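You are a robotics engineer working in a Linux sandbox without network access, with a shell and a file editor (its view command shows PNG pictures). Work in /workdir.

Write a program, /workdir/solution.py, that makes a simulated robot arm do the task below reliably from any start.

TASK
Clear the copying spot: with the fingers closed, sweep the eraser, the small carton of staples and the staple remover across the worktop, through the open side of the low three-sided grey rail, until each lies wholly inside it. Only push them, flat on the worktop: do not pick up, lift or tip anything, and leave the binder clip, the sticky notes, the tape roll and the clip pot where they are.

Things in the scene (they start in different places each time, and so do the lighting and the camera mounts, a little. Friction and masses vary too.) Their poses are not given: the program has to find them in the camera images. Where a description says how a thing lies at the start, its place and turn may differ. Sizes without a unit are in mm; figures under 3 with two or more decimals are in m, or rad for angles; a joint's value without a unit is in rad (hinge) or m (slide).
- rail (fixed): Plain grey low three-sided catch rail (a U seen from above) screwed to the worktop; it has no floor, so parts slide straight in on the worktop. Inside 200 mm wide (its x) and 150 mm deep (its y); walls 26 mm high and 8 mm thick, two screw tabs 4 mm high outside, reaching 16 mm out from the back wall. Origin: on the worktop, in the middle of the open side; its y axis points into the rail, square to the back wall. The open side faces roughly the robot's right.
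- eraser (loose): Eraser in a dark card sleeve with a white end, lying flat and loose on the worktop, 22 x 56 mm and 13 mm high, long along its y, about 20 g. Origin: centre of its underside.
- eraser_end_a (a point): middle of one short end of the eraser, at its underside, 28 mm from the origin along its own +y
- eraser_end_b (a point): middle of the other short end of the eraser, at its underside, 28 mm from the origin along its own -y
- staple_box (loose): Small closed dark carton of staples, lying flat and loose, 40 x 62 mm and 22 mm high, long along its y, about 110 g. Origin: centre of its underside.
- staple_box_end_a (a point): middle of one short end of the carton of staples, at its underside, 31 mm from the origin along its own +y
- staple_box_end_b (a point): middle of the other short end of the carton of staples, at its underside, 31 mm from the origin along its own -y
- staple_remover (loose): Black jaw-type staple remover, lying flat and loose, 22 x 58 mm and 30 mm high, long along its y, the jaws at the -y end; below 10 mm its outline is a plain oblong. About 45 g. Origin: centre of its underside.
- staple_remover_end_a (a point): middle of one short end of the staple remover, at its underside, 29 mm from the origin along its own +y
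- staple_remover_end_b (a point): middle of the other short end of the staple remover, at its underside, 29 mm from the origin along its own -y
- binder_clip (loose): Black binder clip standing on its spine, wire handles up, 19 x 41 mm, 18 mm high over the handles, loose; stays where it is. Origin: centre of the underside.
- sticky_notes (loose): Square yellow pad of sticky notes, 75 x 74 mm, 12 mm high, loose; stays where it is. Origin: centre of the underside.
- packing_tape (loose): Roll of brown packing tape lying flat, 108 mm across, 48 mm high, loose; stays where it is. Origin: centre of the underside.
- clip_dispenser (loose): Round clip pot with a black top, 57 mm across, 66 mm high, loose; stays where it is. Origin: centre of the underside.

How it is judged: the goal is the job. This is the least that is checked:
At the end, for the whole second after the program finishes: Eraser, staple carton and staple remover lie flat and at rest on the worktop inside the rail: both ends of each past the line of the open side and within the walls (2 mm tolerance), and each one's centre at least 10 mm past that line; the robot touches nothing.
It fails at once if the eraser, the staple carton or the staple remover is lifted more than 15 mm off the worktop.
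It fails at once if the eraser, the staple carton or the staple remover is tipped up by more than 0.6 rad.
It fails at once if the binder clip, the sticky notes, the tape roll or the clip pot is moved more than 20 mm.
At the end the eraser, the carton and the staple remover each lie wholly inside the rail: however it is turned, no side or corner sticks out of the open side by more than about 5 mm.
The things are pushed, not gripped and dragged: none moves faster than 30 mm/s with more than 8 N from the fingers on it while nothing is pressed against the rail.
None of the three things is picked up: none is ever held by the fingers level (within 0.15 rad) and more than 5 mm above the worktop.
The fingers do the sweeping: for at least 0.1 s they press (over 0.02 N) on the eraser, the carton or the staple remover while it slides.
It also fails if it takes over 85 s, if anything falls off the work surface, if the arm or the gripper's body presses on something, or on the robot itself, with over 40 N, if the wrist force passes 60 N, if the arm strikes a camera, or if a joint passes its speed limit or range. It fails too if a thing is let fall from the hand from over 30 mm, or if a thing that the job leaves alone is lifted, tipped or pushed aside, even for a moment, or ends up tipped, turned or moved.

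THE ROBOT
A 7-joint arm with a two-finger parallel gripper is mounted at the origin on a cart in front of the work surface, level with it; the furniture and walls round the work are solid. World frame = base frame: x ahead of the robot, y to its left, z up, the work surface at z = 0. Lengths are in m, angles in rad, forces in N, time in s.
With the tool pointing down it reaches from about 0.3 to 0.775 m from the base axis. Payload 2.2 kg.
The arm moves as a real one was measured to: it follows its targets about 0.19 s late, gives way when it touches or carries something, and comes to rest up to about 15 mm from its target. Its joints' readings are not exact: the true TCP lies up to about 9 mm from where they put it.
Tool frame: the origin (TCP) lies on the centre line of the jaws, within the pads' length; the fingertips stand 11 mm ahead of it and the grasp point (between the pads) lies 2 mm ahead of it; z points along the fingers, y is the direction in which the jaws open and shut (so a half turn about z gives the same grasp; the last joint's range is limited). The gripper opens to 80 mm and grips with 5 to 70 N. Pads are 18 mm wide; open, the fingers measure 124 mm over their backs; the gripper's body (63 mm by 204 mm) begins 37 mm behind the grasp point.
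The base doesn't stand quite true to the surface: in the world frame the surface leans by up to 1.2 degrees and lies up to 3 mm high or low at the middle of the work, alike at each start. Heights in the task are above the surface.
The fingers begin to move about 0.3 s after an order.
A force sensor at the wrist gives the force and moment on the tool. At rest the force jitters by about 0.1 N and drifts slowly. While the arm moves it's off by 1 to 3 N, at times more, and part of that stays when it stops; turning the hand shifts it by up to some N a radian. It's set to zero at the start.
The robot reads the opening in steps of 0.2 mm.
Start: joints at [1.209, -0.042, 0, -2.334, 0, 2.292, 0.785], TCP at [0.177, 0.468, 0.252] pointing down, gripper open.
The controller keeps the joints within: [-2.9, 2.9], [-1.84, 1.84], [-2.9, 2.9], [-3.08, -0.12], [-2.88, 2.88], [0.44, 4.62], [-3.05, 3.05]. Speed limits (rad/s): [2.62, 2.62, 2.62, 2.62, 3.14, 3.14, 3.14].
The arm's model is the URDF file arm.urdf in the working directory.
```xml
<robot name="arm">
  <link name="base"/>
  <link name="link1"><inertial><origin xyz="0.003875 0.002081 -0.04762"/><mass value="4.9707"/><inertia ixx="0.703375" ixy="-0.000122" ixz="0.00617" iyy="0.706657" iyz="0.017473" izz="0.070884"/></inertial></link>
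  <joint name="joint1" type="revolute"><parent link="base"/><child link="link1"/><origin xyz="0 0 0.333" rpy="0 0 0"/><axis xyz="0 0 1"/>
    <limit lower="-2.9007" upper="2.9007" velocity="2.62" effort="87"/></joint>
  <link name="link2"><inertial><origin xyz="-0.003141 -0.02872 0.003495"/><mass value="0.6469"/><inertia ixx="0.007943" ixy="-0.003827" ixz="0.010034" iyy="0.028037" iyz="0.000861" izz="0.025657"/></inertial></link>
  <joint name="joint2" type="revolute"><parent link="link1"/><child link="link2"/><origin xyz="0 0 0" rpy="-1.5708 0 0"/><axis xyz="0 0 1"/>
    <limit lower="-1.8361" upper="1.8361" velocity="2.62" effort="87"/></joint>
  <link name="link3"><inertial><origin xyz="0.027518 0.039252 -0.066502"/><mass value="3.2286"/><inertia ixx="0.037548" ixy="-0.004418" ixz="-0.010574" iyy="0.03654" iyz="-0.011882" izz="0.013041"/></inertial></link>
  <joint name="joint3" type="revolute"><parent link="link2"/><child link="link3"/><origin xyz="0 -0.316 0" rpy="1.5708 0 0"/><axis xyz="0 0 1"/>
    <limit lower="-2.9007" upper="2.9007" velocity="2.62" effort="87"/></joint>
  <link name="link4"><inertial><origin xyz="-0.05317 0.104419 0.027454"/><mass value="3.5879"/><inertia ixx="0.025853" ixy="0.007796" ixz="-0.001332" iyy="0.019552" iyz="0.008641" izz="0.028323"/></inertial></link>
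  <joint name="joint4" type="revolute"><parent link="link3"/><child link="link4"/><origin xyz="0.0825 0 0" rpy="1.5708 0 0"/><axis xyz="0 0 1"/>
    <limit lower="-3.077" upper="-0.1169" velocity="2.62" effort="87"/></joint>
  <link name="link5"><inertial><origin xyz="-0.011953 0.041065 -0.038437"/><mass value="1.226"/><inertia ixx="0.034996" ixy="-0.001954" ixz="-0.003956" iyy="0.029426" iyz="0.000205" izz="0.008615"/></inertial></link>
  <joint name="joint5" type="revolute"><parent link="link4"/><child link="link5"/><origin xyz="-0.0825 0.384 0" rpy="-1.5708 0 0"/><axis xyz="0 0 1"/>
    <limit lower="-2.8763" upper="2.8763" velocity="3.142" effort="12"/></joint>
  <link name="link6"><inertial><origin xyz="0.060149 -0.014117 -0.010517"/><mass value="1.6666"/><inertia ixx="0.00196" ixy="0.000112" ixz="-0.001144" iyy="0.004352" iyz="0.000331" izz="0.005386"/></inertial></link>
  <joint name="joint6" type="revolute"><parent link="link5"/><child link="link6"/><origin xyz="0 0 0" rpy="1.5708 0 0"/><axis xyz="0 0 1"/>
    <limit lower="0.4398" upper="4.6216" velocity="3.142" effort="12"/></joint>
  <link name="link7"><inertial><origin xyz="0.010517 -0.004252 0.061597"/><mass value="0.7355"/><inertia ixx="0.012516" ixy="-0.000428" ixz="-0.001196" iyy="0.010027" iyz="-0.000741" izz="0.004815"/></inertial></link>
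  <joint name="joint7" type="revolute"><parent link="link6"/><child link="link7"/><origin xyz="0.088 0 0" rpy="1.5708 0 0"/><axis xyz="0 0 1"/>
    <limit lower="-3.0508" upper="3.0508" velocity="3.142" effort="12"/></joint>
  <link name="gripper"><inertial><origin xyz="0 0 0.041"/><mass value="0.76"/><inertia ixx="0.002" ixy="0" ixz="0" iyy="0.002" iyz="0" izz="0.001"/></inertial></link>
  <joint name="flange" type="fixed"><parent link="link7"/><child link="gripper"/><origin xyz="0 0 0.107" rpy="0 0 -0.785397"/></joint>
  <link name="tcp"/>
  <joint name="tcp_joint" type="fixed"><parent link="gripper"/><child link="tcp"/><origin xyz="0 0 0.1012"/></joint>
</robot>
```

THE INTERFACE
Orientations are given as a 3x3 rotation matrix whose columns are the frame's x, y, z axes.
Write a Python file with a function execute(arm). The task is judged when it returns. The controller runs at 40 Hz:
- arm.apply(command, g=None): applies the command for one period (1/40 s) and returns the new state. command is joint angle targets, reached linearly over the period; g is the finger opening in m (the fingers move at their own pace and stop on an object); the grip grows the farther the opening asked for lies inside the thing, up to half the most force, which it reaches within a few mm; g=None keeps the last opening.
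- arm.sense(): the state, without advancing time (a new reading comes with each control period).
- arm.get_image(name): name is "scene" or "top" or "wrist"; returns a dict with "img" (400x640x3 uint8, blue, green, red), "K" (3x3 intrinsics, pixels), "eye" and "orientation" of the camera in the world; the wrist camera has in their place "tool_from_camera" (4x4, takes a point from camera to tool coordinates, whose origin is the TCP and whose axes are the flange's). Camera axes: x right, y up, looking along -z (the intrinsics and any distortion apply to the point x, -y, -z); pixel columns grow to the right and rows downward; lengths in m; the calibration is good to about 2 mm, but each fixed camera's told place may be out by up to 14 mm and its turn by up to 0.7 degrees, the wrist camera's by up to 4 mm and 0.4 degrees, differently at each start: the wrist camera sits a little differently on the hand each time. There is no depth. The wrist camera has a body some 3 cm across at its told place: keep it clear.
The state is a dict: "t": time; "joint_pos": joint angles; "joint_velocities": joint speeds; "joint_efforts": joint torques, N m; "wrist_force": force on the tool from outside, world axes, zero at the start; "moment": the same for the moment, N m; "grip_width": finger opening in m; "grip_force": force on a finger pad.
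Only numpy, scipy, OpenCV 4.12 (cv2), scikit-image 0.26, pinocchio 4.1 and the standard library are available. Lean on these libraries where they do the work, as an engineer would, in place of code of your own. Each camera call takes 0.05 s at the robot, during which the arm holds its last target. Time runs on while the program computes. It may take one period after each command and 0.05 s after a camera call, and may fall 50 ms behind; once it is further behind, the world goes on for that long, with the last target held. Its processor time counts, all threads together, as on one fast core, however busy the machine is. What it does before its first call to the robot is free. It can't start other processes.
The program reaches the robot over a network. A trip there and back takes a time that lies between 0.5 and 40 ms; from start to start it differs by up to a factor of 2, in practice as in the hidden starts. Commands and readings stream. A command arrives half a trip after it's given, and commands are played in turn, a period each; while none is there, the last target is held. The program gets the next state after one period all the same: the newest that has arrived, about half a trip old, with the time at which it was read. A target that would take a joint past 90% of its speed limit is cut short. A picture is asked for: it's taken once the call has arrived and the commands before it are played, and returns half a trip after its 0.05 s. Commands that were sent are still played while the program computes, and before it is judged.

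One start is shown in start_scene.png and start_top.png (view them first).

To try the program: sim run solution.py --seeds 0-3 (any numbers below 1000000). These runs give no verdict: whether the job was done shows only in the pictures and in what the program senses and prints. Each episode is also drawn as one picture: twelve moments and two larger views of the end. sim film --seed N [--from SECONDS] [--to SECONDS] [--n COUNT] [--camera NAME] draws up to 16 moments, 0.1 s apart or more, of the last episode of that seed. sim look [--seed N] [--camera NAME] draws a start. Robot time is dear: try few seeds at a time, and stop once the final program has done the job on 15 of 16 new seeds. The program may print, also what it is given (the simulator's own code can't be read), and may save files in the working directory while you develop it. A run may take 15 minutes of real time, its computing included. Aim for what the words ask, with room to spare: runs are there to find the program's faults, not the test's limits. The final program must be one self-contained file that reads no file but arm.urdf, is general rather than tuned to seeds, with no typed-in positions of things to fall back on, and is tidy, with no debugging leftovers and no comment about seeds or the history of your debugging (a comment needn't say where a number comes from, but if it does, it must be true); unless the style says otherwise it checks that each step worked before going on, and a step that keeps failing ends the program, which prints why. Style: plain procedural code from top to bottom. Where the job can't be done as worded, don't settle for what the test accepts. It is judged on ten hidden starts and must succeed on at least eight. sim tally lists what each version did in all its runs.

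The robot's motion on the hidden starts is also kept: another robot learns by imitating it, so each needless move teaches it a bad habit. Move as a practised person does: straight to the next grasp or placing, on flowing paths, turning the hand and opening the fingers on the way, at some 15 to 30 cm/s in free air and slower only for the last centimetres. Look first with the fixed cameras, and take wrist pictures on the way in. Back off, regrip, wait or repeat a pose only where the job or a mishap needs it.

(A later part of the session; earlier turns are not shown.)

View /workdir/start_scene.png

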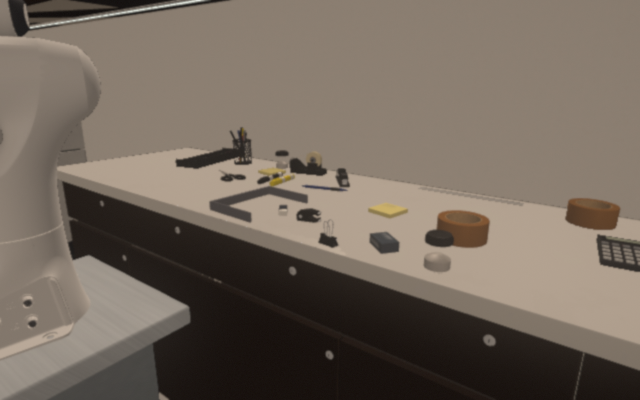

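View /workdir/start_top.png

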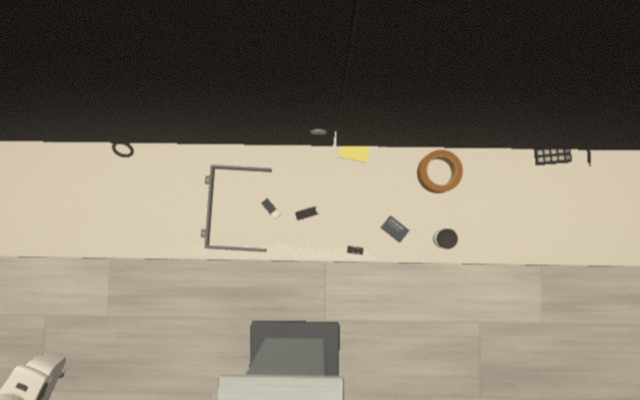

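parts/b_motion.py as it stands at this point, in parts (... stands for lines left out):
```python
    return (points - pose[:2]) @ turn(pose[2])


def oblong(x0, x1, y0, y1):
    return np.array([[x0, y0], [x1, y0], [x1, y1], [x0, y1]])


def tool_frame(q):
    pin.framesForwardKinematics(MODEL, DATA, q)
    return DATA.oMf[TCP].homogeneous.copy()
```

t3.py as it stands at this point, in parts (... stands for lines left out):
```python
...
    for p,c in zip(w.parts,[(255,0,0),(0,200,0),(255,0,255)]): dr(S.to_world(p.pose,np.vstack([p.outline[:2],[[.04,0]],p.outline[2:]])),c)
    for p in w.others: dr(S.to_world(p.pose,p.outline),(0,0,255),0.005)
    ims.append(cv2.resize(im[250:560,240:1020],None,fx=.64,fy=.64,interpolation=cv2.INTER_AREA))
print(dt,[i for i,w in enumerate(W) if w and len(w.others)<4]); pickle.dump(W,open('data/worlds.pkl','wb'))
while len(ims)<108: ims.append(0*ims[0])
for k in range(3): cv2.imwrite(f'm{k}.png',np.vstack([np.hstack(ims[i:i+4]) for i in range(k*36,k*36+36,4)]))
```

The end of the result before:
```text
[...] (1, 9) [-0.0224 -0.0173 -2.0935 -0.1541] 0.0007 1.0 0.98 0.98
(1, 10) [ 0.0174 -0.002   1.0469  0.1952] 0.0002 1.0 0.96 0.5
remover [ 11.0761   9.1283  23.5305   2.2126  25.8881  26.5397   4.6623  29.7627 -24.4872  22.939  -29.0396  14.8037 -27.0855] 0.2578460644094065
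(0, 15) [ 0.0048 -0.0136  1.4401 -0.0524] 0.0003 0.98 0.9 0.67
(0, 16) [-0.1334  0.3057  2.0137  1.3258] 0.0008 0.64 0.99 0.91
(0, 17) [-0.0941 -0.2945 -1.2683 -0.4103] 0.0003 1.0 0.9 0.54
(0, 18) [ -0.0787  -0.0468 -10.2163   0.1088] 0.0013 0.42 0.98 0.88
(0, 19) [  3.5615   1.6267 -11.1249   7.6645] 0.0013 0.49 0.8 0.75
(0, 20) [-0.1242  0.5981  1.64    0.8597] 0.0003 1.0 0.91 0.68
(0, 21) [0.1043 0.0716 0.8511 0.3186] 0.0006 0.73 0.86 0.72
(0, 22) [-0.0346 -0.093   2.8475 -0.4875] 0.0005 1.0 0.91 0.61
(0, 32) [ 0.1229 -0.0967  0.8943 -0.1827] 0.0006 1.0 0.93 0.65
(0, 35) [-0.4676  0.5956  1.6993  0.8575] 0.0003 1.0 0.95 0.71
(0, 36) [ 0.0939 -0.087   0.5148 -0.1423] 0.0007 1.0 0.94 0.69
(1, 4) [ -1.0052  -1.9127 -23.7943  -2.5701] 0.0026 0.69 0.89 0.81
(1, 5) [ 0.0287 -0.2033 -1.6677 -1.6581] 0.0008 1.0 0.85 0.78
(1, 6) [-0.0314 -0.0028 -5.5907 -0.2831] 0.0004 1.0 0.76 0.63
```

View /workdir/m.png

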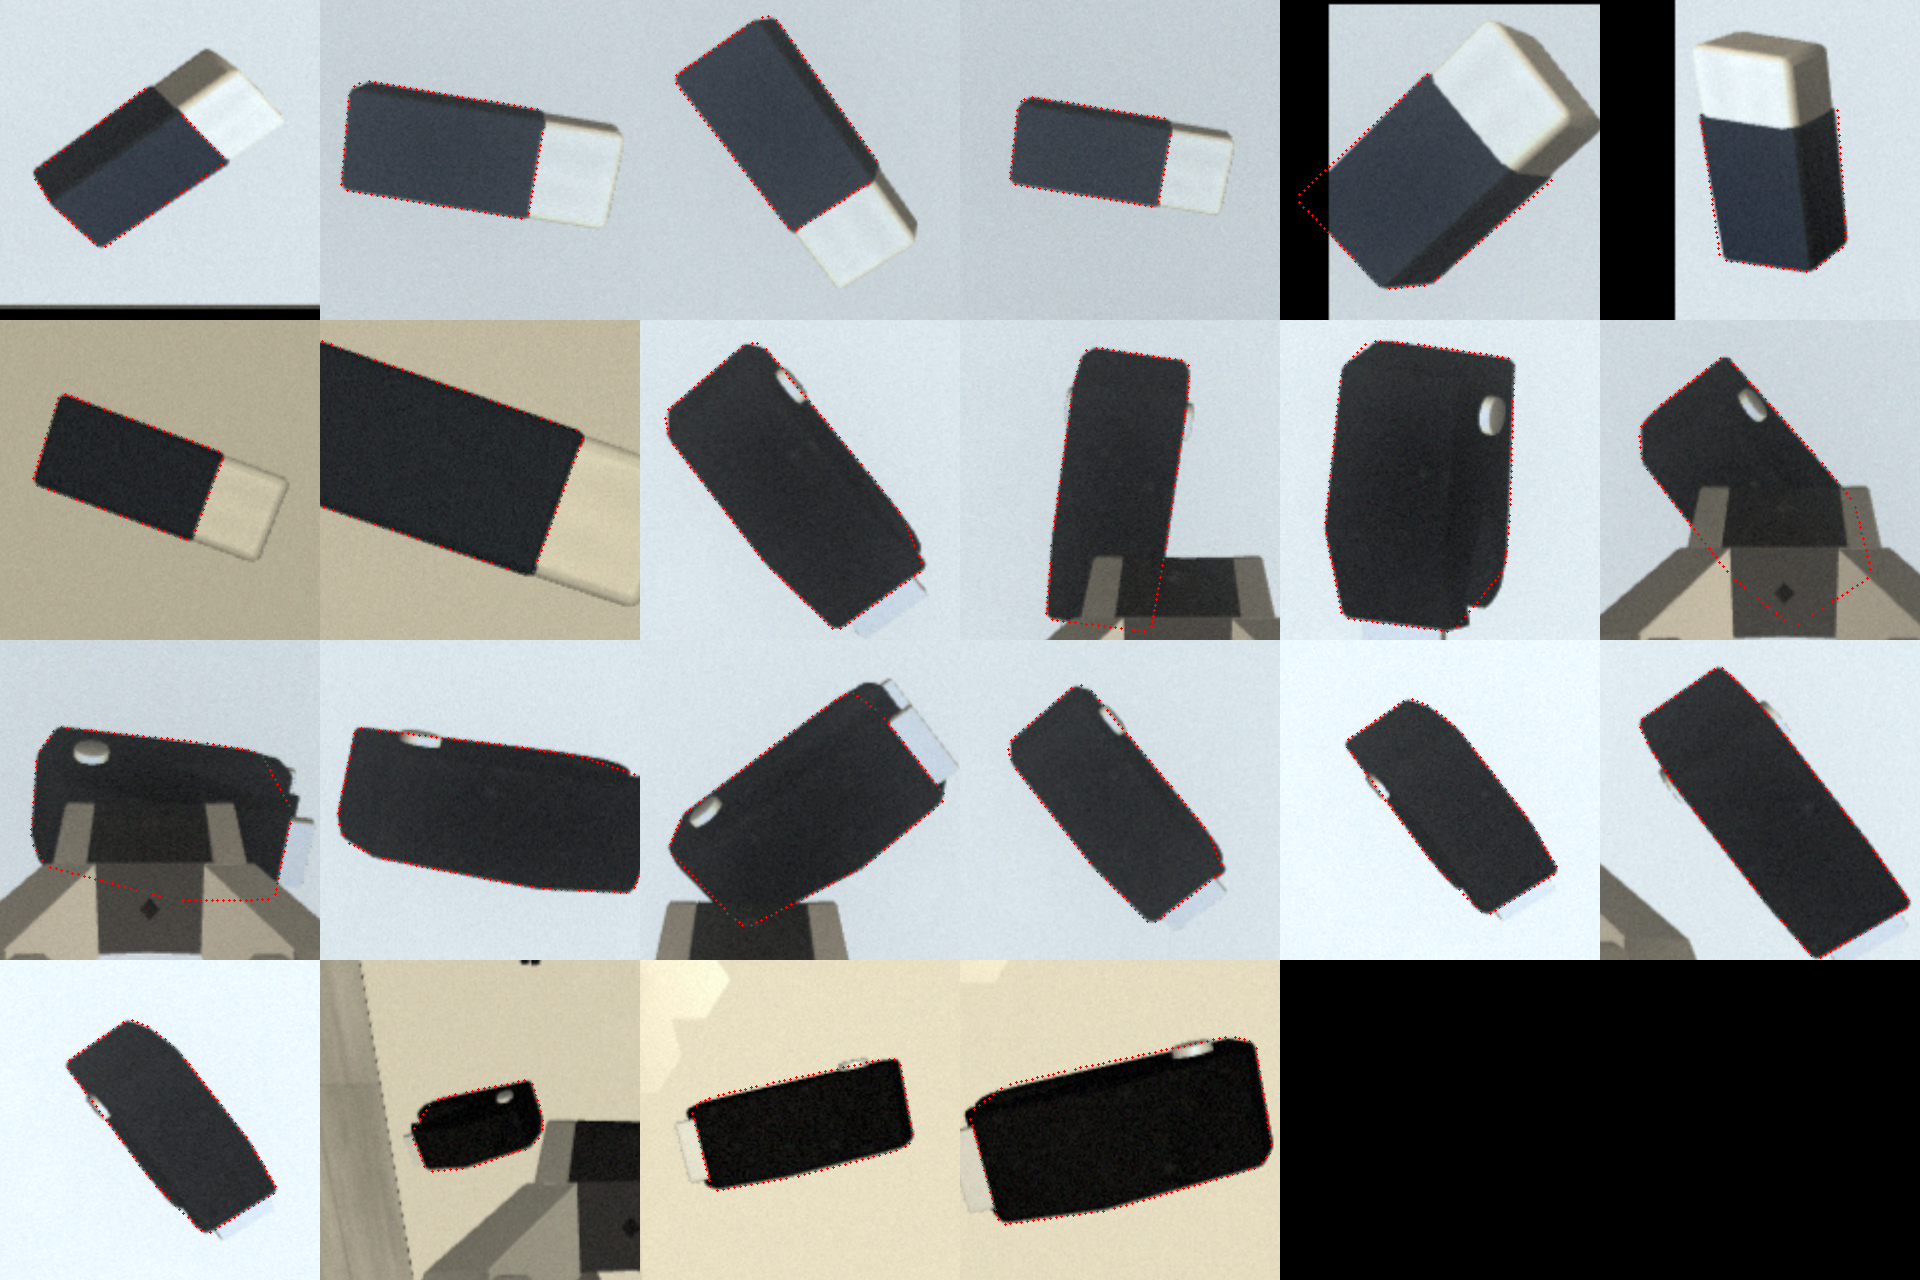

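```bash
cd /workdir; cat > parts/a2_const.py <<'E'
PAD_HALF = (0.009, 0.0145)   # of the closed fingertips, along the tool's x and y
FINGER_HALF = (0.0105, 0.019)  # the same, up to the height of the tallest part
BODY_HALF = (0.034, 0.102)
FINGERS = np.array([(x, side * y, z) for side in (-1, 1) for x, y, z in
                    [(0.007, 0.015, 0.007), (0.008, 0.017, -0.008), (0.009, 0.026, -0.024),
                     (-0.02, 0.04, -0.024)]])
YAW_RANGE = (-1.3, 3.4)
REACH = 0.775


def prism(profile, y0, y1):
    """The corners of a side profile (x, z) drawn out along y."""
    return np.array([(x, y, z) for x, z in profile for y in (y0, y1)])


def oblong(x0, x1, y0, y1):
    return np.array([[x0, y0], [x1, y0], [x1, y1], [x0, y1]])


# A shape's solids are what shows dark in the pictures. A part's x axis runs along it, towards
# its pale end if it has one (the eraser's rubber, the remover's jaws). "blob" is the length,
# width and x offset of its dark patch in the top picture.
PADS = Record(solids=[prism([(0.007, -0.008), (0.007, 0.007)], -0.00935, 0.00935)], pale_end=False)
PARTS = {
    "eraser": Record(half=(0.028, 0.011), blob=(0.0365, 0.0213, -0.008), pale_end=True,
                     solids=[prism(oblong(-0.028, 0.0118, 0, 0.0114), -0.0108, 0.0108)]),
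    "carton": Record(half=(0.031, 0.020), blob=(0.061, 0.0405, 0.0), pale_end=False,
                     solids=[prism(oblong(-0.031, 0.031, 0, 0.022), -0.02, 0.02)]),
    "remover": Record(half=(0.029, 0.011), blob=(0.052, 0.0225, 0.0), pale_end=True,
                      solids=[prism([(-0.027, 0), (0.009, 0), (0.0235, 0.0022), (0.0259, 0.0265),
                                     (0.0047, 0.0298), (-0.0245, 0.0229), (-0.029, 0.0148)],
                                    -0.011, 0.011)]),
}
CLIP_BLOB, POT_BLOB = (0.0395, 0.017), (0.048, 0.045)
POT_RADIUS, POT_HEIGHT = 0.0285, 0.066
TAPE_RADIUS, TAPE_HEIGHT = 0.054, 0.048

# The rail's x axis points into it from the middle of its open side.
RAIL_DEPTH, RAIL_HALF, WALL = 0.150, 0.100, 0.008
WALLS = [(0, RAIL_DEPTH + WALL, RAIL_HALF, RAIL_HALF + WALL),
         (0, RAIL_DEPTH + WALL, -RAIL_HALF - WALL, -RAIL_HALF),
         (RAIL_DEPTH, RAIL_DEPTH + WALL, -RAIL_HALF - WALL, RAIL_HALF + WALL)]
RAIL = Record(solids=[prism(oblong(x0, x1, 0, 0.024), y0, y1) for x0, x1, y0, y1 in WALLS],
              pale_end=False)

# The map covers the space in front of the robot; its rows run along x.
MAP_CORNER, MAP_SHAPE, CELL, MAP_HEIGHT = np.array([0.38, -0.58]), (230, 580), 0.002, 0.012

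# Pushing.
STRIDE = 0.008               # between the points of a planned path
RUN_UP = 0.008               # the fingers come down this far behind a part
CLEARANCE = 0.005            # least planned gap; more is kept wherever it comes cheaply
INSIDE = 0.010               # a part is in once all its corners are this far past the open side
E
python3 - <<'E'
s=open('parts/b_motion.py').read()
s=s.replace('''def oblong(x0, x1, y0, y1):
    return np.array([[x0, y0], [x1, y0], [x1, y1], [x0, y1]])


''','')
open('parts/b_motion.py','w').write(s)
s=open('parts/c_survey.py').read()
s=s.replace('kind.dark','shape.blob').replace('name, kind in','name, shape in').replace('kind=kind, outline=oblong(*np.outer(kind.half, [-1, 1]).ravel())))','shape=shape, outline=outline))').replace('_DARK','_BLOB').replace('CLIP_R=0.012\n','').replace('oblong(-0.0205, 0.0205, -0.0095, 0.0095), radius=CLIP_R','oblong(-0.0205, 0.0205, -0.0105, 0.0105), radius=0')
s=s.replace("        parts.append(","        outline = oblong(-1, 1, -1, 1) * shape.half\n        parts.append(")
s=s.replace('''    return Record(rail=thing(rail, name="rail"), parts=parts, others=others, anchors=[])''','''
    # The worktop is known to be there from the foremost thing on it, and to be free as far as it shows.
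    rail = thing(rail, name="rail", shape=RAIL, outline=oblong(0, *WALLS[2][1:]))
    front = min(to_world(item.pose, item.outline)[:, 0].min() for item in [rail] + parts + others)
    back = np.median(np.where(lit, grid[..., 0], 0).max(axis=0))
    return Record(rail=rail, parts=parts, others=others, anchors=[],
                  front=front - rail.pose[0], back=back - rail.pose[0])''')
open('parts/c_survey.py','w').write(s)
E
cat > parts/e_plan.py <<'E'


# ---------------------------------------------------------------- planning
# Candidate strokes are rolled out side by side, with points of the plane as complex numbers.
# A stroke has a `face` (quarter turns from the part's x axis to the heading it is pushed in)
# and a `grip` (the hand's yaw less that heading). A sweep steers by way of `via` into a `lane`
# of the rail; a nudge (no lane) keeps a steady `bend`, only to get a part out of a tight spot.

def plane(points):
    return points[..., 0] + 1j * points[..., 1]


def rim(count):
    """Points round the square from -1 - 1j to 1 + 1j."""
    side = 1 + 1j * np.linspace(-1, 1, count + 1)[:-1]
    return np.concatenate([side * 1j ** k for k in range(4)])


def depth_in_rail(world, part):
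    """How far the part's hindmost corner is past the open side; negative if it is not in."""
    corners = to_local(world.rail.pose, to_world(part.pose, part.outline))
    within = abs(corners[:, 1].mean()) < RAIL_HALF and corners[:, 0].mean() < RAIL_DEPTH
    return corners[:, 0].min() if within else min(corners[:, 0].min(), -0.1)


def outside(world):
    return [part for part in world.parts if depth_in_rail(world, part) < INSIDE]


def free_space(world, part):
    """Distance to the nearest obstacle over the map, less a margin round what must stay put."""
    def distances(polygons):
        free = np.ones(MAP_SHAPE, np.uint8)
        for polygon in polygons:
            fill(free, polygon, 0)
        return CELL * cv2.distanceTransform(free, cv2.DIST_L2, 5)

    harmless = [to_world(world.rail.pose, oblong(*wall)) for wall in WALLS]
    harmless += [to_world(other.pose, other.outline) for other in world.parts if other is not part]
    harmless += [oblong(world.rail.pose[0] + world.back, 1, -1, 1)]
    delicate = [to_world(other.pose, other.outline) for other in world.others]
    return np.minimum(distances(harmless), distances(delicate) - 0.003)


def room_at(space, points):
    rows = np.clip((points.real - MAP_CORNER[0]) / CELL + 0.5, 0, MAP_SHAPE[0] - 1).astype(int)
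    columns = np.clip((points.imag - MAP_CORNER[1]) / CELL + 0.5, 0, MAP_SHAPE[1] - 1).astype(int)
    return space[rows, columns]


def fingertip_offset(depth, grip):
    """From a part's centre to the fingertips on the middle of its face, with the heading as x."""
    lead = (PAD_HALF[0] * np.sign(np.round(np.cos(grip), 3))
            - 1j * PAD_HALF[1] * np.sign(np.round(np.sin(grip), 3)))
    return -depth - lead * np.exp(1j * grip)


def roll(world, part, space, strokes, steps, least=CLEARANCE):
    """Each stroke's path of centres and headings, and its cost so far (infinite once blocked)."""
    count = len(strokes["face"])
    depth, width = np.array(part.shape.half)[[strokes["face"] % 2, 1 - strokes["face"] % 2]]
    grip, lane, via = strokes["grip"], strokes["lane"], strokes["via"]
    tips = fingertip_offset(depth, grip)
    outline = depth[:, None] * rim(7).real + 1j * width[:, None] * rim(7).imag
    fingers = tips[:, None] + np.exp(1j * grip)[:, None] * (FINGER_HALF[0] * rim(3).real
                                                            + 1j * FINGER_HALF[1] * rim(3).imag)
    # The part stays square on the fingers in curves no tighter than this.
    tightest = np.where(grip == 0, 1, 0.6) / np.maximum(0.05, 2.9 * depth)
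    effort = np.where(depth > width, 1.3, 1.0)
    mouth, inward = plane(world.rail.pose), np.exp(1j * world.rail.pose[2])

    centres, headings = np.zeros((count, steps), complex), np.zeros((count, steps))
    costs = np.full((count, steps), np.inf)
    centre = plane(strokes["start"])
    heading = wrap(strokes["start"][:, 2] + strokes["face"] * np.pi / 2 + grip - 1) + 1 - grip
    passed = np.isnan(via)
    cost = 0.02 * np.abs(heading + grip - world.rail.pose[2])
    live = np.arange(count)
    for k in range(steps):
        centres[live, k], headings[live, k] = centre, heading
        ahead = np.exp(1j * heading)
        run_up = RUN_UP * ahead if k == 0 else 0 * ahead
        hand = centre + tips[live] * ahead - run_up
        part_room = room_at(space, centre[:, None] + outline[live] * ahead[:, None]).min(axis=1)
        hand_room = room_at(space, (centre - run_up)[:, None] + fingers[live] * ahead[:, None]).min(axis=1)
        for other in world.others:
            if other.radius:
                local = (plane(other.pose) - hand) * np.exp(-1j * (heading + grip[live]))
                gap = np.hypot((abs(local.real) - BODY_HALF[0]).clip(0), (abs(local.imag) - BODY_HALF[1]).clip(0))
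                hand_room = np.minimum(hand_room, gap - other.radius)
        edge_room = centre.real - world.rail.pose[0] - world.front - 0.005
        part_room = np.minimum(part_room, edge_room)
        if k == 0:
            allowed = np.minimum(least, part_room - 0.001)
        clear = ((part_room >= allowed[live]) & (hand_room >= least) & (abs(hand) < REACH)
                 & (heading + grip[live] > YAW_RANGE[0]) & (heading + grip[live] < YAW_RANGE[1]))
        crowding = (1 - np.minimum(part_room, hand_room) / 0.022).clip(0) ** 2
        cost = cost + STRIDE * (effort[live] + (30 if k == 0 else 8) * crowding)
        live, centre, heading, ahead, cost = (a[clear] for a in (live, centre, heading, ahead, cost))
        if not len(live):
            break
        costs[live, k] = cost

        passed[live] |= abs(via[live] - centre) < 0.045
        along = ((centre - mouth) / inward).real
        aim = np.where(passed[live], mouth + inward * (np.maximum(along + 0.08, -0.01) + 1j * lane[live]), via[live])
        steer = np.clip(np.angle((aim - centre) * np.conj(ahead)) / 0.025 / tightest[live], -1, 1)
        swerve = STRIDE * tightest[live] * np.where(np.isnan(lane[live]), strokes["bend"][live], steer)
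        # A pushed part rolls like a cart with its axle a little ahead of its centre.
        axle = centre + depth[live] / 2 * ahead + STRIDE * ahead * np.exp(0.5j * swerve)
        heading = heading + swerve
        centre = axle - depth[live] / 2 * np.exp(1j * heading)
        cost = cost + 0.05 * abs(swerve)
    return Record(centres=centres, headings=headings, costs=costs, depth=depth, width=width)


def table(rows):
    """Strokes as columns, from rows of (start, face, grip, via, lane, bend)."""
    return dict(zip(("start", "face", "grip", "via", "lane", "bend"), map(np.array, zip(*rows))))


def delivery_costs(world, paths):
    """The cost of ending a sweep at each point: well inside, and out of the way of later parts."""
    local = (paths.centres - plane(world.rail.pose)) * np.exp(-1j * world.rail.pose[2])
    slant = paths.headings - world.rail.pose[2]
    depth = local.real - paths.depth[:, None] * abs(np.cos(slant)) - paths.width[:, None] * abs(np.sin(slant))
    waiting = len(outside(world)) - 1
    costs = paths.costs + 3 * ((0.028, 0.06, 0.075)[waiting] - depth).clip(0)
    costs += 1.0 * waiting * (0.04 - abs(local.imag)).clip(0)
    arrived = (depth > INSIDE + 0.01) & (abs(local.imag) < RAIL_HALF) & (local.real < RAIL_DEPTH)
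    return np.where(arrived, costs, np.inf)


def sweeps(world, start, distances, bearings, lanes):
    inward = world.rail.pose[2]
    vias = [np.nan + 0j] + [plane(start) + distance * np.exp(1j * (inward + bearing))
                            for distance in distances for bearing in bearings]
    faces = [face for face in range(4) if abs(wrap(start[2] + face * np.pi / 2 - inward)) < 2.2]
    return [(start, face, 0.0, via, lane, 0.0) for face in faces for via in vias for lane in lanes]


def chosen(part, rows, paths, index, end, cost):
    return Record(part=part, row=rows[index], cost=cost, depth=paths.depth[index],
                  centres=paths.centres[index, :end + 1], headings=paths.headings[index, :end + 1])


def best_sweep(world, part, space, rows, least=CLEARANCE):
    paths = roll(world, part, space, table(rows), 100, least)
    costs = delivery_costs(world, paths)
    costs[:, 0] = np.inf
    index, end = np.unravel_index(costs.argmin(), costs.shape)
    return chosen(part, rows, paths, index, end, costs[index, end]) if np.isfinite(costs.min()) else None


def best_nudge(world, part, space):
    """A short stroke after which the part can be swept in or, failing that, has more room."""
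    rows = [(part.pose, face, grip, np.nan + 0j, np.nan, bend) for face in range(4)
            for grip in (0, np.pi / 2, -np.pi / 2) for bend in (0, 0.5, -0.5, 1, -1)]
    square = len(rows)
    rows += [(part.pose, face, side * grip, np.nan + 0j, np.nan, 0) for face in range(4)
             for grip in (0.4, 0.8, 1.2, 1.95, 2.35, 2.75) for side in (1, -1)]
    paths = roll(world, part, space, table(rows), 16)
    paths.costs[square:] += 0.3           # a corner of the fingers does not keep the part square
    paths.costs[square:, 7:] = np.inf
    ends = [(index, end) for index in range(len(rows)) for end in (3, 6, 10, 15)
            if np.isfinite(paths.costs[index, end])]
    if not ends:
        return None
    ends = sorted(ends, key=lambda at: paths.costs[at])[:70]
    onward, owners = [], []
    for number, at in enumerate(ends):
        centre = paths.centres[at]
        pose = np.array([centre.real, centre.imag, paths.headings[at] - rows[at[0]][1] * np.pi / 2])
        more = sweeps(world, pose, (0.12,), (-1.1, -0.7, -0.3, 0.3, 0.7, 1.1), (-0.055, 0, 0.055))
        onward += more
        owners += [number] * len(more)
    after = delivery_costs(world, roll(world, part, space, table(onward), 100, 2 * CLEARANCE)).min(axis=1)
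    totals = 5 - 20 * room_at(space, np.array([paths.centres[at] for at in ends])).clip(0, 0.1)
    np.minimum.at(totals, owners, after)
    totals += [paths.costs[at] for at in ends]
    return chosen(part, rows, paths, *ends[totals.argmin()], totals.min() + 0.3)


def plan(world):
    """The next stroke: for the nearest part that has a good way in, else the least awkward."""
    def distance(part):
        return np.linalg.norm(to_local(world.rail.pose, part.pose[:2]) - [RAIL_DEPTH / 2, 0])

    def detour(stroke):
        return stroke.cost - distance(stroke.part)

    parts = sorted(outside(world), key=distance)
    options = []
    for part in parts:
        rows = sweeps(world, part.pose, (0.08, 0.13, 0.2), np.linspace(-1.6, 1.6, 15), np.linspace(-0.066, 0.066, 7))
        stroke = best_sweep(world, part, free_space(world, part), rows)
        if stroke and detour(stroke) < 0.4:
            return stroke
        options.append(stroke)
    if not any(options) or min(map(detour, filter(None, options))) > 0.8:
        options += [best_nudge(world, part, free_space(world, part)) for part in parts]
    if not any(options):
        raise RuntimeError(f"there is no room for the hand to push the {parts[0].name}")
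    return min(filter(None, options), key=detour)
E
cat parts/{a_head,a2_const,b_motion,c_survey,d_wrist,e_plan}.py > dev.py; python3 t3.py
cat > t4.py <<'E'
import dev as S, numpy as np, pickle, cv2, time,sys
np.seterr(invalid='ignore')
from multiprocessing import Pool
W=pickle.load(open('data/worlds.pkl','rb'))
def one(sd):
    w=W[sd]; im=np.full((200,500,3),255,np.uint8); px=lambda p:(np.c_[(.5-p[:,1])/.0019,(.81-p[:,0])/.0019]*16).astype(np.int32)
    dr=lambda p,c,cl=True:cv2.polylines(im,[px(p)],cl,c,1,cv2.LINE_AA,4)
    for x in S.WALLS: dr(S.to_world(w.rail.pose,S.oblong(*x)),(0,0,0))
    for o in w.others+w.parts: dr(S.to_world(o.pose,o.outline),(0,0,0))
    txt=[];tm=0;flag=False
    for n in range(8):
        if not S.outside(w): break
        t=time.process_time()
        try: s=S.plan(w)
        except RuntimeError as e: txt.append('FAIL '+s.part.name if n else 'FAIL'); flag=True; break
        tm=max(tm,time.process_time()-t); p=s.part; c=dict(eraser=(255,0,0),carton=(0,150,0),remover=(200,0,200))[p.name]
        nd=np.isnan(s.row[4]); flag|=nd or s.cost>1.1
        txt.append(p.name[0]+('N%.1f'%s.row[2] if nd else '')+':%.2f'%s.cost)
        dr(np.c_[s.centres.real,s.centres.imag],c,False)
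        h=s.centres[0]+(S.fingertip_offset(s.depth,s.row[2])-S.RUN_UP)*np.exp(1j*s.headings[0]); hp=np.array([h.real,h.imag,s.headings[0]+s.row[2]])
        dr(S.to_world(hp,S.oblong(-1,1,-1,1)*S.PAD_HALF),(0,0,255))
        if nd: dr(S.to_world(hp,S.oblong(-1,1,-1,1)*S.BODY_HALF),(150,150,255))
        p.pose=np.array([s.centres[-1].real,s.centres[-1].imag,s.headings[-1]-s.row[1]*np.pi/2]); dr(S.to_world(p.pose,p.outline),c)
    cv2.putText(im,f'{sd} '+' '.join(txt),(2,12),0,.42,(0,0,0)); return im,txt,tm,flag
R=Pool(4).map(one,range(len(W)))
for i,r in enumerate(R):
    if r[3]: print(i,r[1],round(r[2],2))
print(np.percentile([r[2] for r in R],[50,90,100]))
for nm,ims in(('m.png',[r[0] for r in R if r[3]][:36]),('m2.png',[r[0] for r in R if not r[3]][:32])):
    while len(ims)%4: ims.append(0*ims[0])
    cv2.imwrite(nm,np.vstack([np.hstack(ims[i:i+4]) for i in range(0,len(ims),4)]))
E
OMP_NUM_THREADS=1 python3 t4.py
```

View /workdir/m.png

View /workdir/m2.png

```text
0.13538081800000157 []
0 ['e:0.36', 'c:0.53', 'rN1.6:3.82', 'rN-1.6:3.72', 'rN-1.6:3.76', 'rN1.6:3.80', 'rN-1.6:3.76', 'rN1.6:3.80'] 0.17
2 ['r:0.19', 'e:0.30', 'cN1.6:4.05', 'cN1.6:4.08', 'cN-1.6:4.03', 'cN1.6:4.08', 'cN-1.6:4.03', 'cN1.6:4.08'] 0.04
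3 ['c:0.21', 'r:0.22', 'eN1.6:0.88', 'e:0.27'] 0.05
4 ['r:0.27', 'e:0.37', 'cN0.0:1.00', 'c:0.53'] 0.27
5 ['c:0.31', 'r:0.53', 'FAIL remover'] 0.07
7 ['c:0.39', 'r:0.38', 'eN0.4:1.23', 'e:0.48'] 0.11
9 ['c:0.23', 'e:0.31', 'rN0.0:0.82', 'r:0.40'] 0.4
16 ['r:0.30', 'e:0.47', 'cN-1.9:4.73', 'FAIL carton'] 0.07
20 ['e:0.18', 'r:0.26', 'cN1.6:1.29', 'c:0.53'] 0.22
23 ['c:0.31', 'r:0.41', 'eN1.9:4.87', 'eN-2.4:4.97', 'eN1.9:4.87', 'eN-2.4:4.97', 'eN1.9:4.87', 'eN-2.4:4.97'] 0.05
24 ['c:0.22', 'e:0.30', 'rN1.6:4.56', 'FAIL remover'] 0.05
26 ['c:0.44', 'r:0.43', 'eN-1.9:4.96', 'eN1.9:4.92', 'eN-1.9:4.96', 'eN1.9:4.92', 'eN-1.9:4.96', 'eN1.9:4.92'] 0.08
30 ['e:0.18', 'c:0.35', 'rN1.6:0.91', 'r:0.39'] 0.11
31 ['c:0.18', 'r:0.40', 'eN0.0:4.94', 'FAIL eraser'] 0.04
35 ['c:0.30', 'e:0.49', 'rN-1.6:4.22', 'rN-1.6:4.07', 'rN1.6:4.41', 'rN-1.6:4.16', 'rN1.6:4.41', 'rN-1.6:4.16'] 0.14
37 ['e:0.27', 'c:0.61', 'rN-1.6:4.01', 'rN1.6:4.06', 'rN-1.6:4.08', 'rN-1.6:4.02', 'rN1.6:4.02', 'rN-1.6:4.02'] 0.08
38 ['e:0.12', 'r:0.34', 'cN-1.6:4.03', 'cN1.6:3.86', 'cN-1.6:4.03', 'cN1.6:3.86', 'cN-1.6:4.03', 'cN1.6:3.86'] 0.1
39 ['r:0.23', 'e:0.37', 'cN-1.6:3.82', 'cN-1.6:3.98', 'cN2.4:4.54', 'FAIL carton'] 0.09
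40 ['c:0.41', 'e:0.34', 'rN0.0:4.38', 'FAIL remover'] 0.12
45 ['e:0.43', 'r:0.52', 'cN1.6:3.90', 'cN1.6:3.85', 'cN-1.6:3.77', 'cN1.6:3.85', 'cN-1.6:3.77', 'cN1.6:3.85'] 0.08
46 ['e:0.28', 'c:0.44', 'rN-1.6:0.86', 'r:0.49'] 0.15
47 ['r:0.31', 'e:0.42', 'cN1.6:3.61', 'cN1.6:3.70', 'cN-1.6:3.66', 'cN1.6:3.71', 'cN-1.6:3.66', 'cN1.6:3.71'] 0.07
53 ['c:0.32', 'e:0.48', 'rN-1.6:0.87', 'r:0.51'] 0.28
55 ['r:0.26', 'c:0.53', 'eN-1.6:4.43', 'eN-1.6:4.37', 'FAIL eraser'] 0.06
56 ['e:0.30', 'r:0.29', 'cN-1.6:3.76', 'cN-1.6:3.89', 'cN1.6:3.79', 'cN-1.6:3.88', 'cN1.6:3.79', 'cN-1.6:3.88'] 0.05
59 ['e:0.27', 'c:0.44', 'rN1.6:3.95', 'rN-1.6:3.93', 'rN0.4:1.22', 'r:0.53'] 0.08
60 ['r:0.28', 'c:0.21', 'eN1.6:0.93', 'e:0.46'] 0.08
62 ['e:0.24', 'r:0.46', 'cN1.6:3.79', 'cN0.4:1.25', 'c:0.43'] 0.08
63 ['e:0.22', 'c:0.43', 'rN1.6:1.15', 'r:0.54'] 0.07
66 ['e:0.34', 'r:0.39', 'cN1.6:3.87', 'cN1.6:3.78', 'cN-1.6:1.33', 'c:0.58'] 0.14
67 ['e:0.13', 'r:0.31', 'cN-1.6:3.79', 'cN-1.6:3.90', 'cN2.4:4.61', 'FAIL carton'] 0.1
68 ['e:0.36', 'c:0.35', 'rN-1.6:4.07', 'rN1.6:4.02', 'rN-1.6:3.95', 'rN1.6:4.02', 'rN-1.6:3.95', 'rN1.6:4.02'] 0.05
70 ['r:0.47', 'c:0.48', 'eN1.6:4.06', 'eN-1.6:3.80', 'eN1.6:4.01', 'eN-1.6:3.80', 'eN1.6:4.01', 'eN-1.6:3.80'] 0.07
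72 ['e:0.27', 'r:0.45', 'cN-1.6:3.45', 'cN0.4:1.40', 'c:0.62'] 0.11
77 ['c:0.33', 'r:0.33', 'FAIL remover'] 0.06
79 ['c:0.41', 'e:0.41', 'FAIL eraser'] 0.09
82 ['c:0.39', 'e:0.49', 'rN-1.6:3.87', 'rN0.8:1.47', 'r:0.64'] 0.09
85 ['e:0.40', 'c:0.48', 'rN-0.4:1.22', 'r:0.50'] 0.08
86 ['e:0.37', 'r:0.49', 'cN1.6:0.96', 'c:0.52'] 0.18
90 ['r:0.29', 'e:0.28', 'cN1.6:0.98', 'c:0.46'] 0.09
92 ['c:0.32', 'r:0.58', 'eN-1.6:3.84', 'eN1.6:3.86', 'eN-1.6:3.81', 'eN1.6:3.86', 'eN-1.6:3.81', 'eN1.6:3.86'] 0.05
94 ['e:0.24', 'c:0.27', 'rN1.6:3.67', 'rN1.6:3.82', 'rN-1.6:3.44', 'r:0.72'] 0.08
95 ['e:0.36', 'r:0.27', 'cN-1.6:4.08', 'cN1.6:3.73', 'cN1.6:1.04', 'c:0.55'] 0.13
[0.06568254 0.11637642 0.39737121]
```

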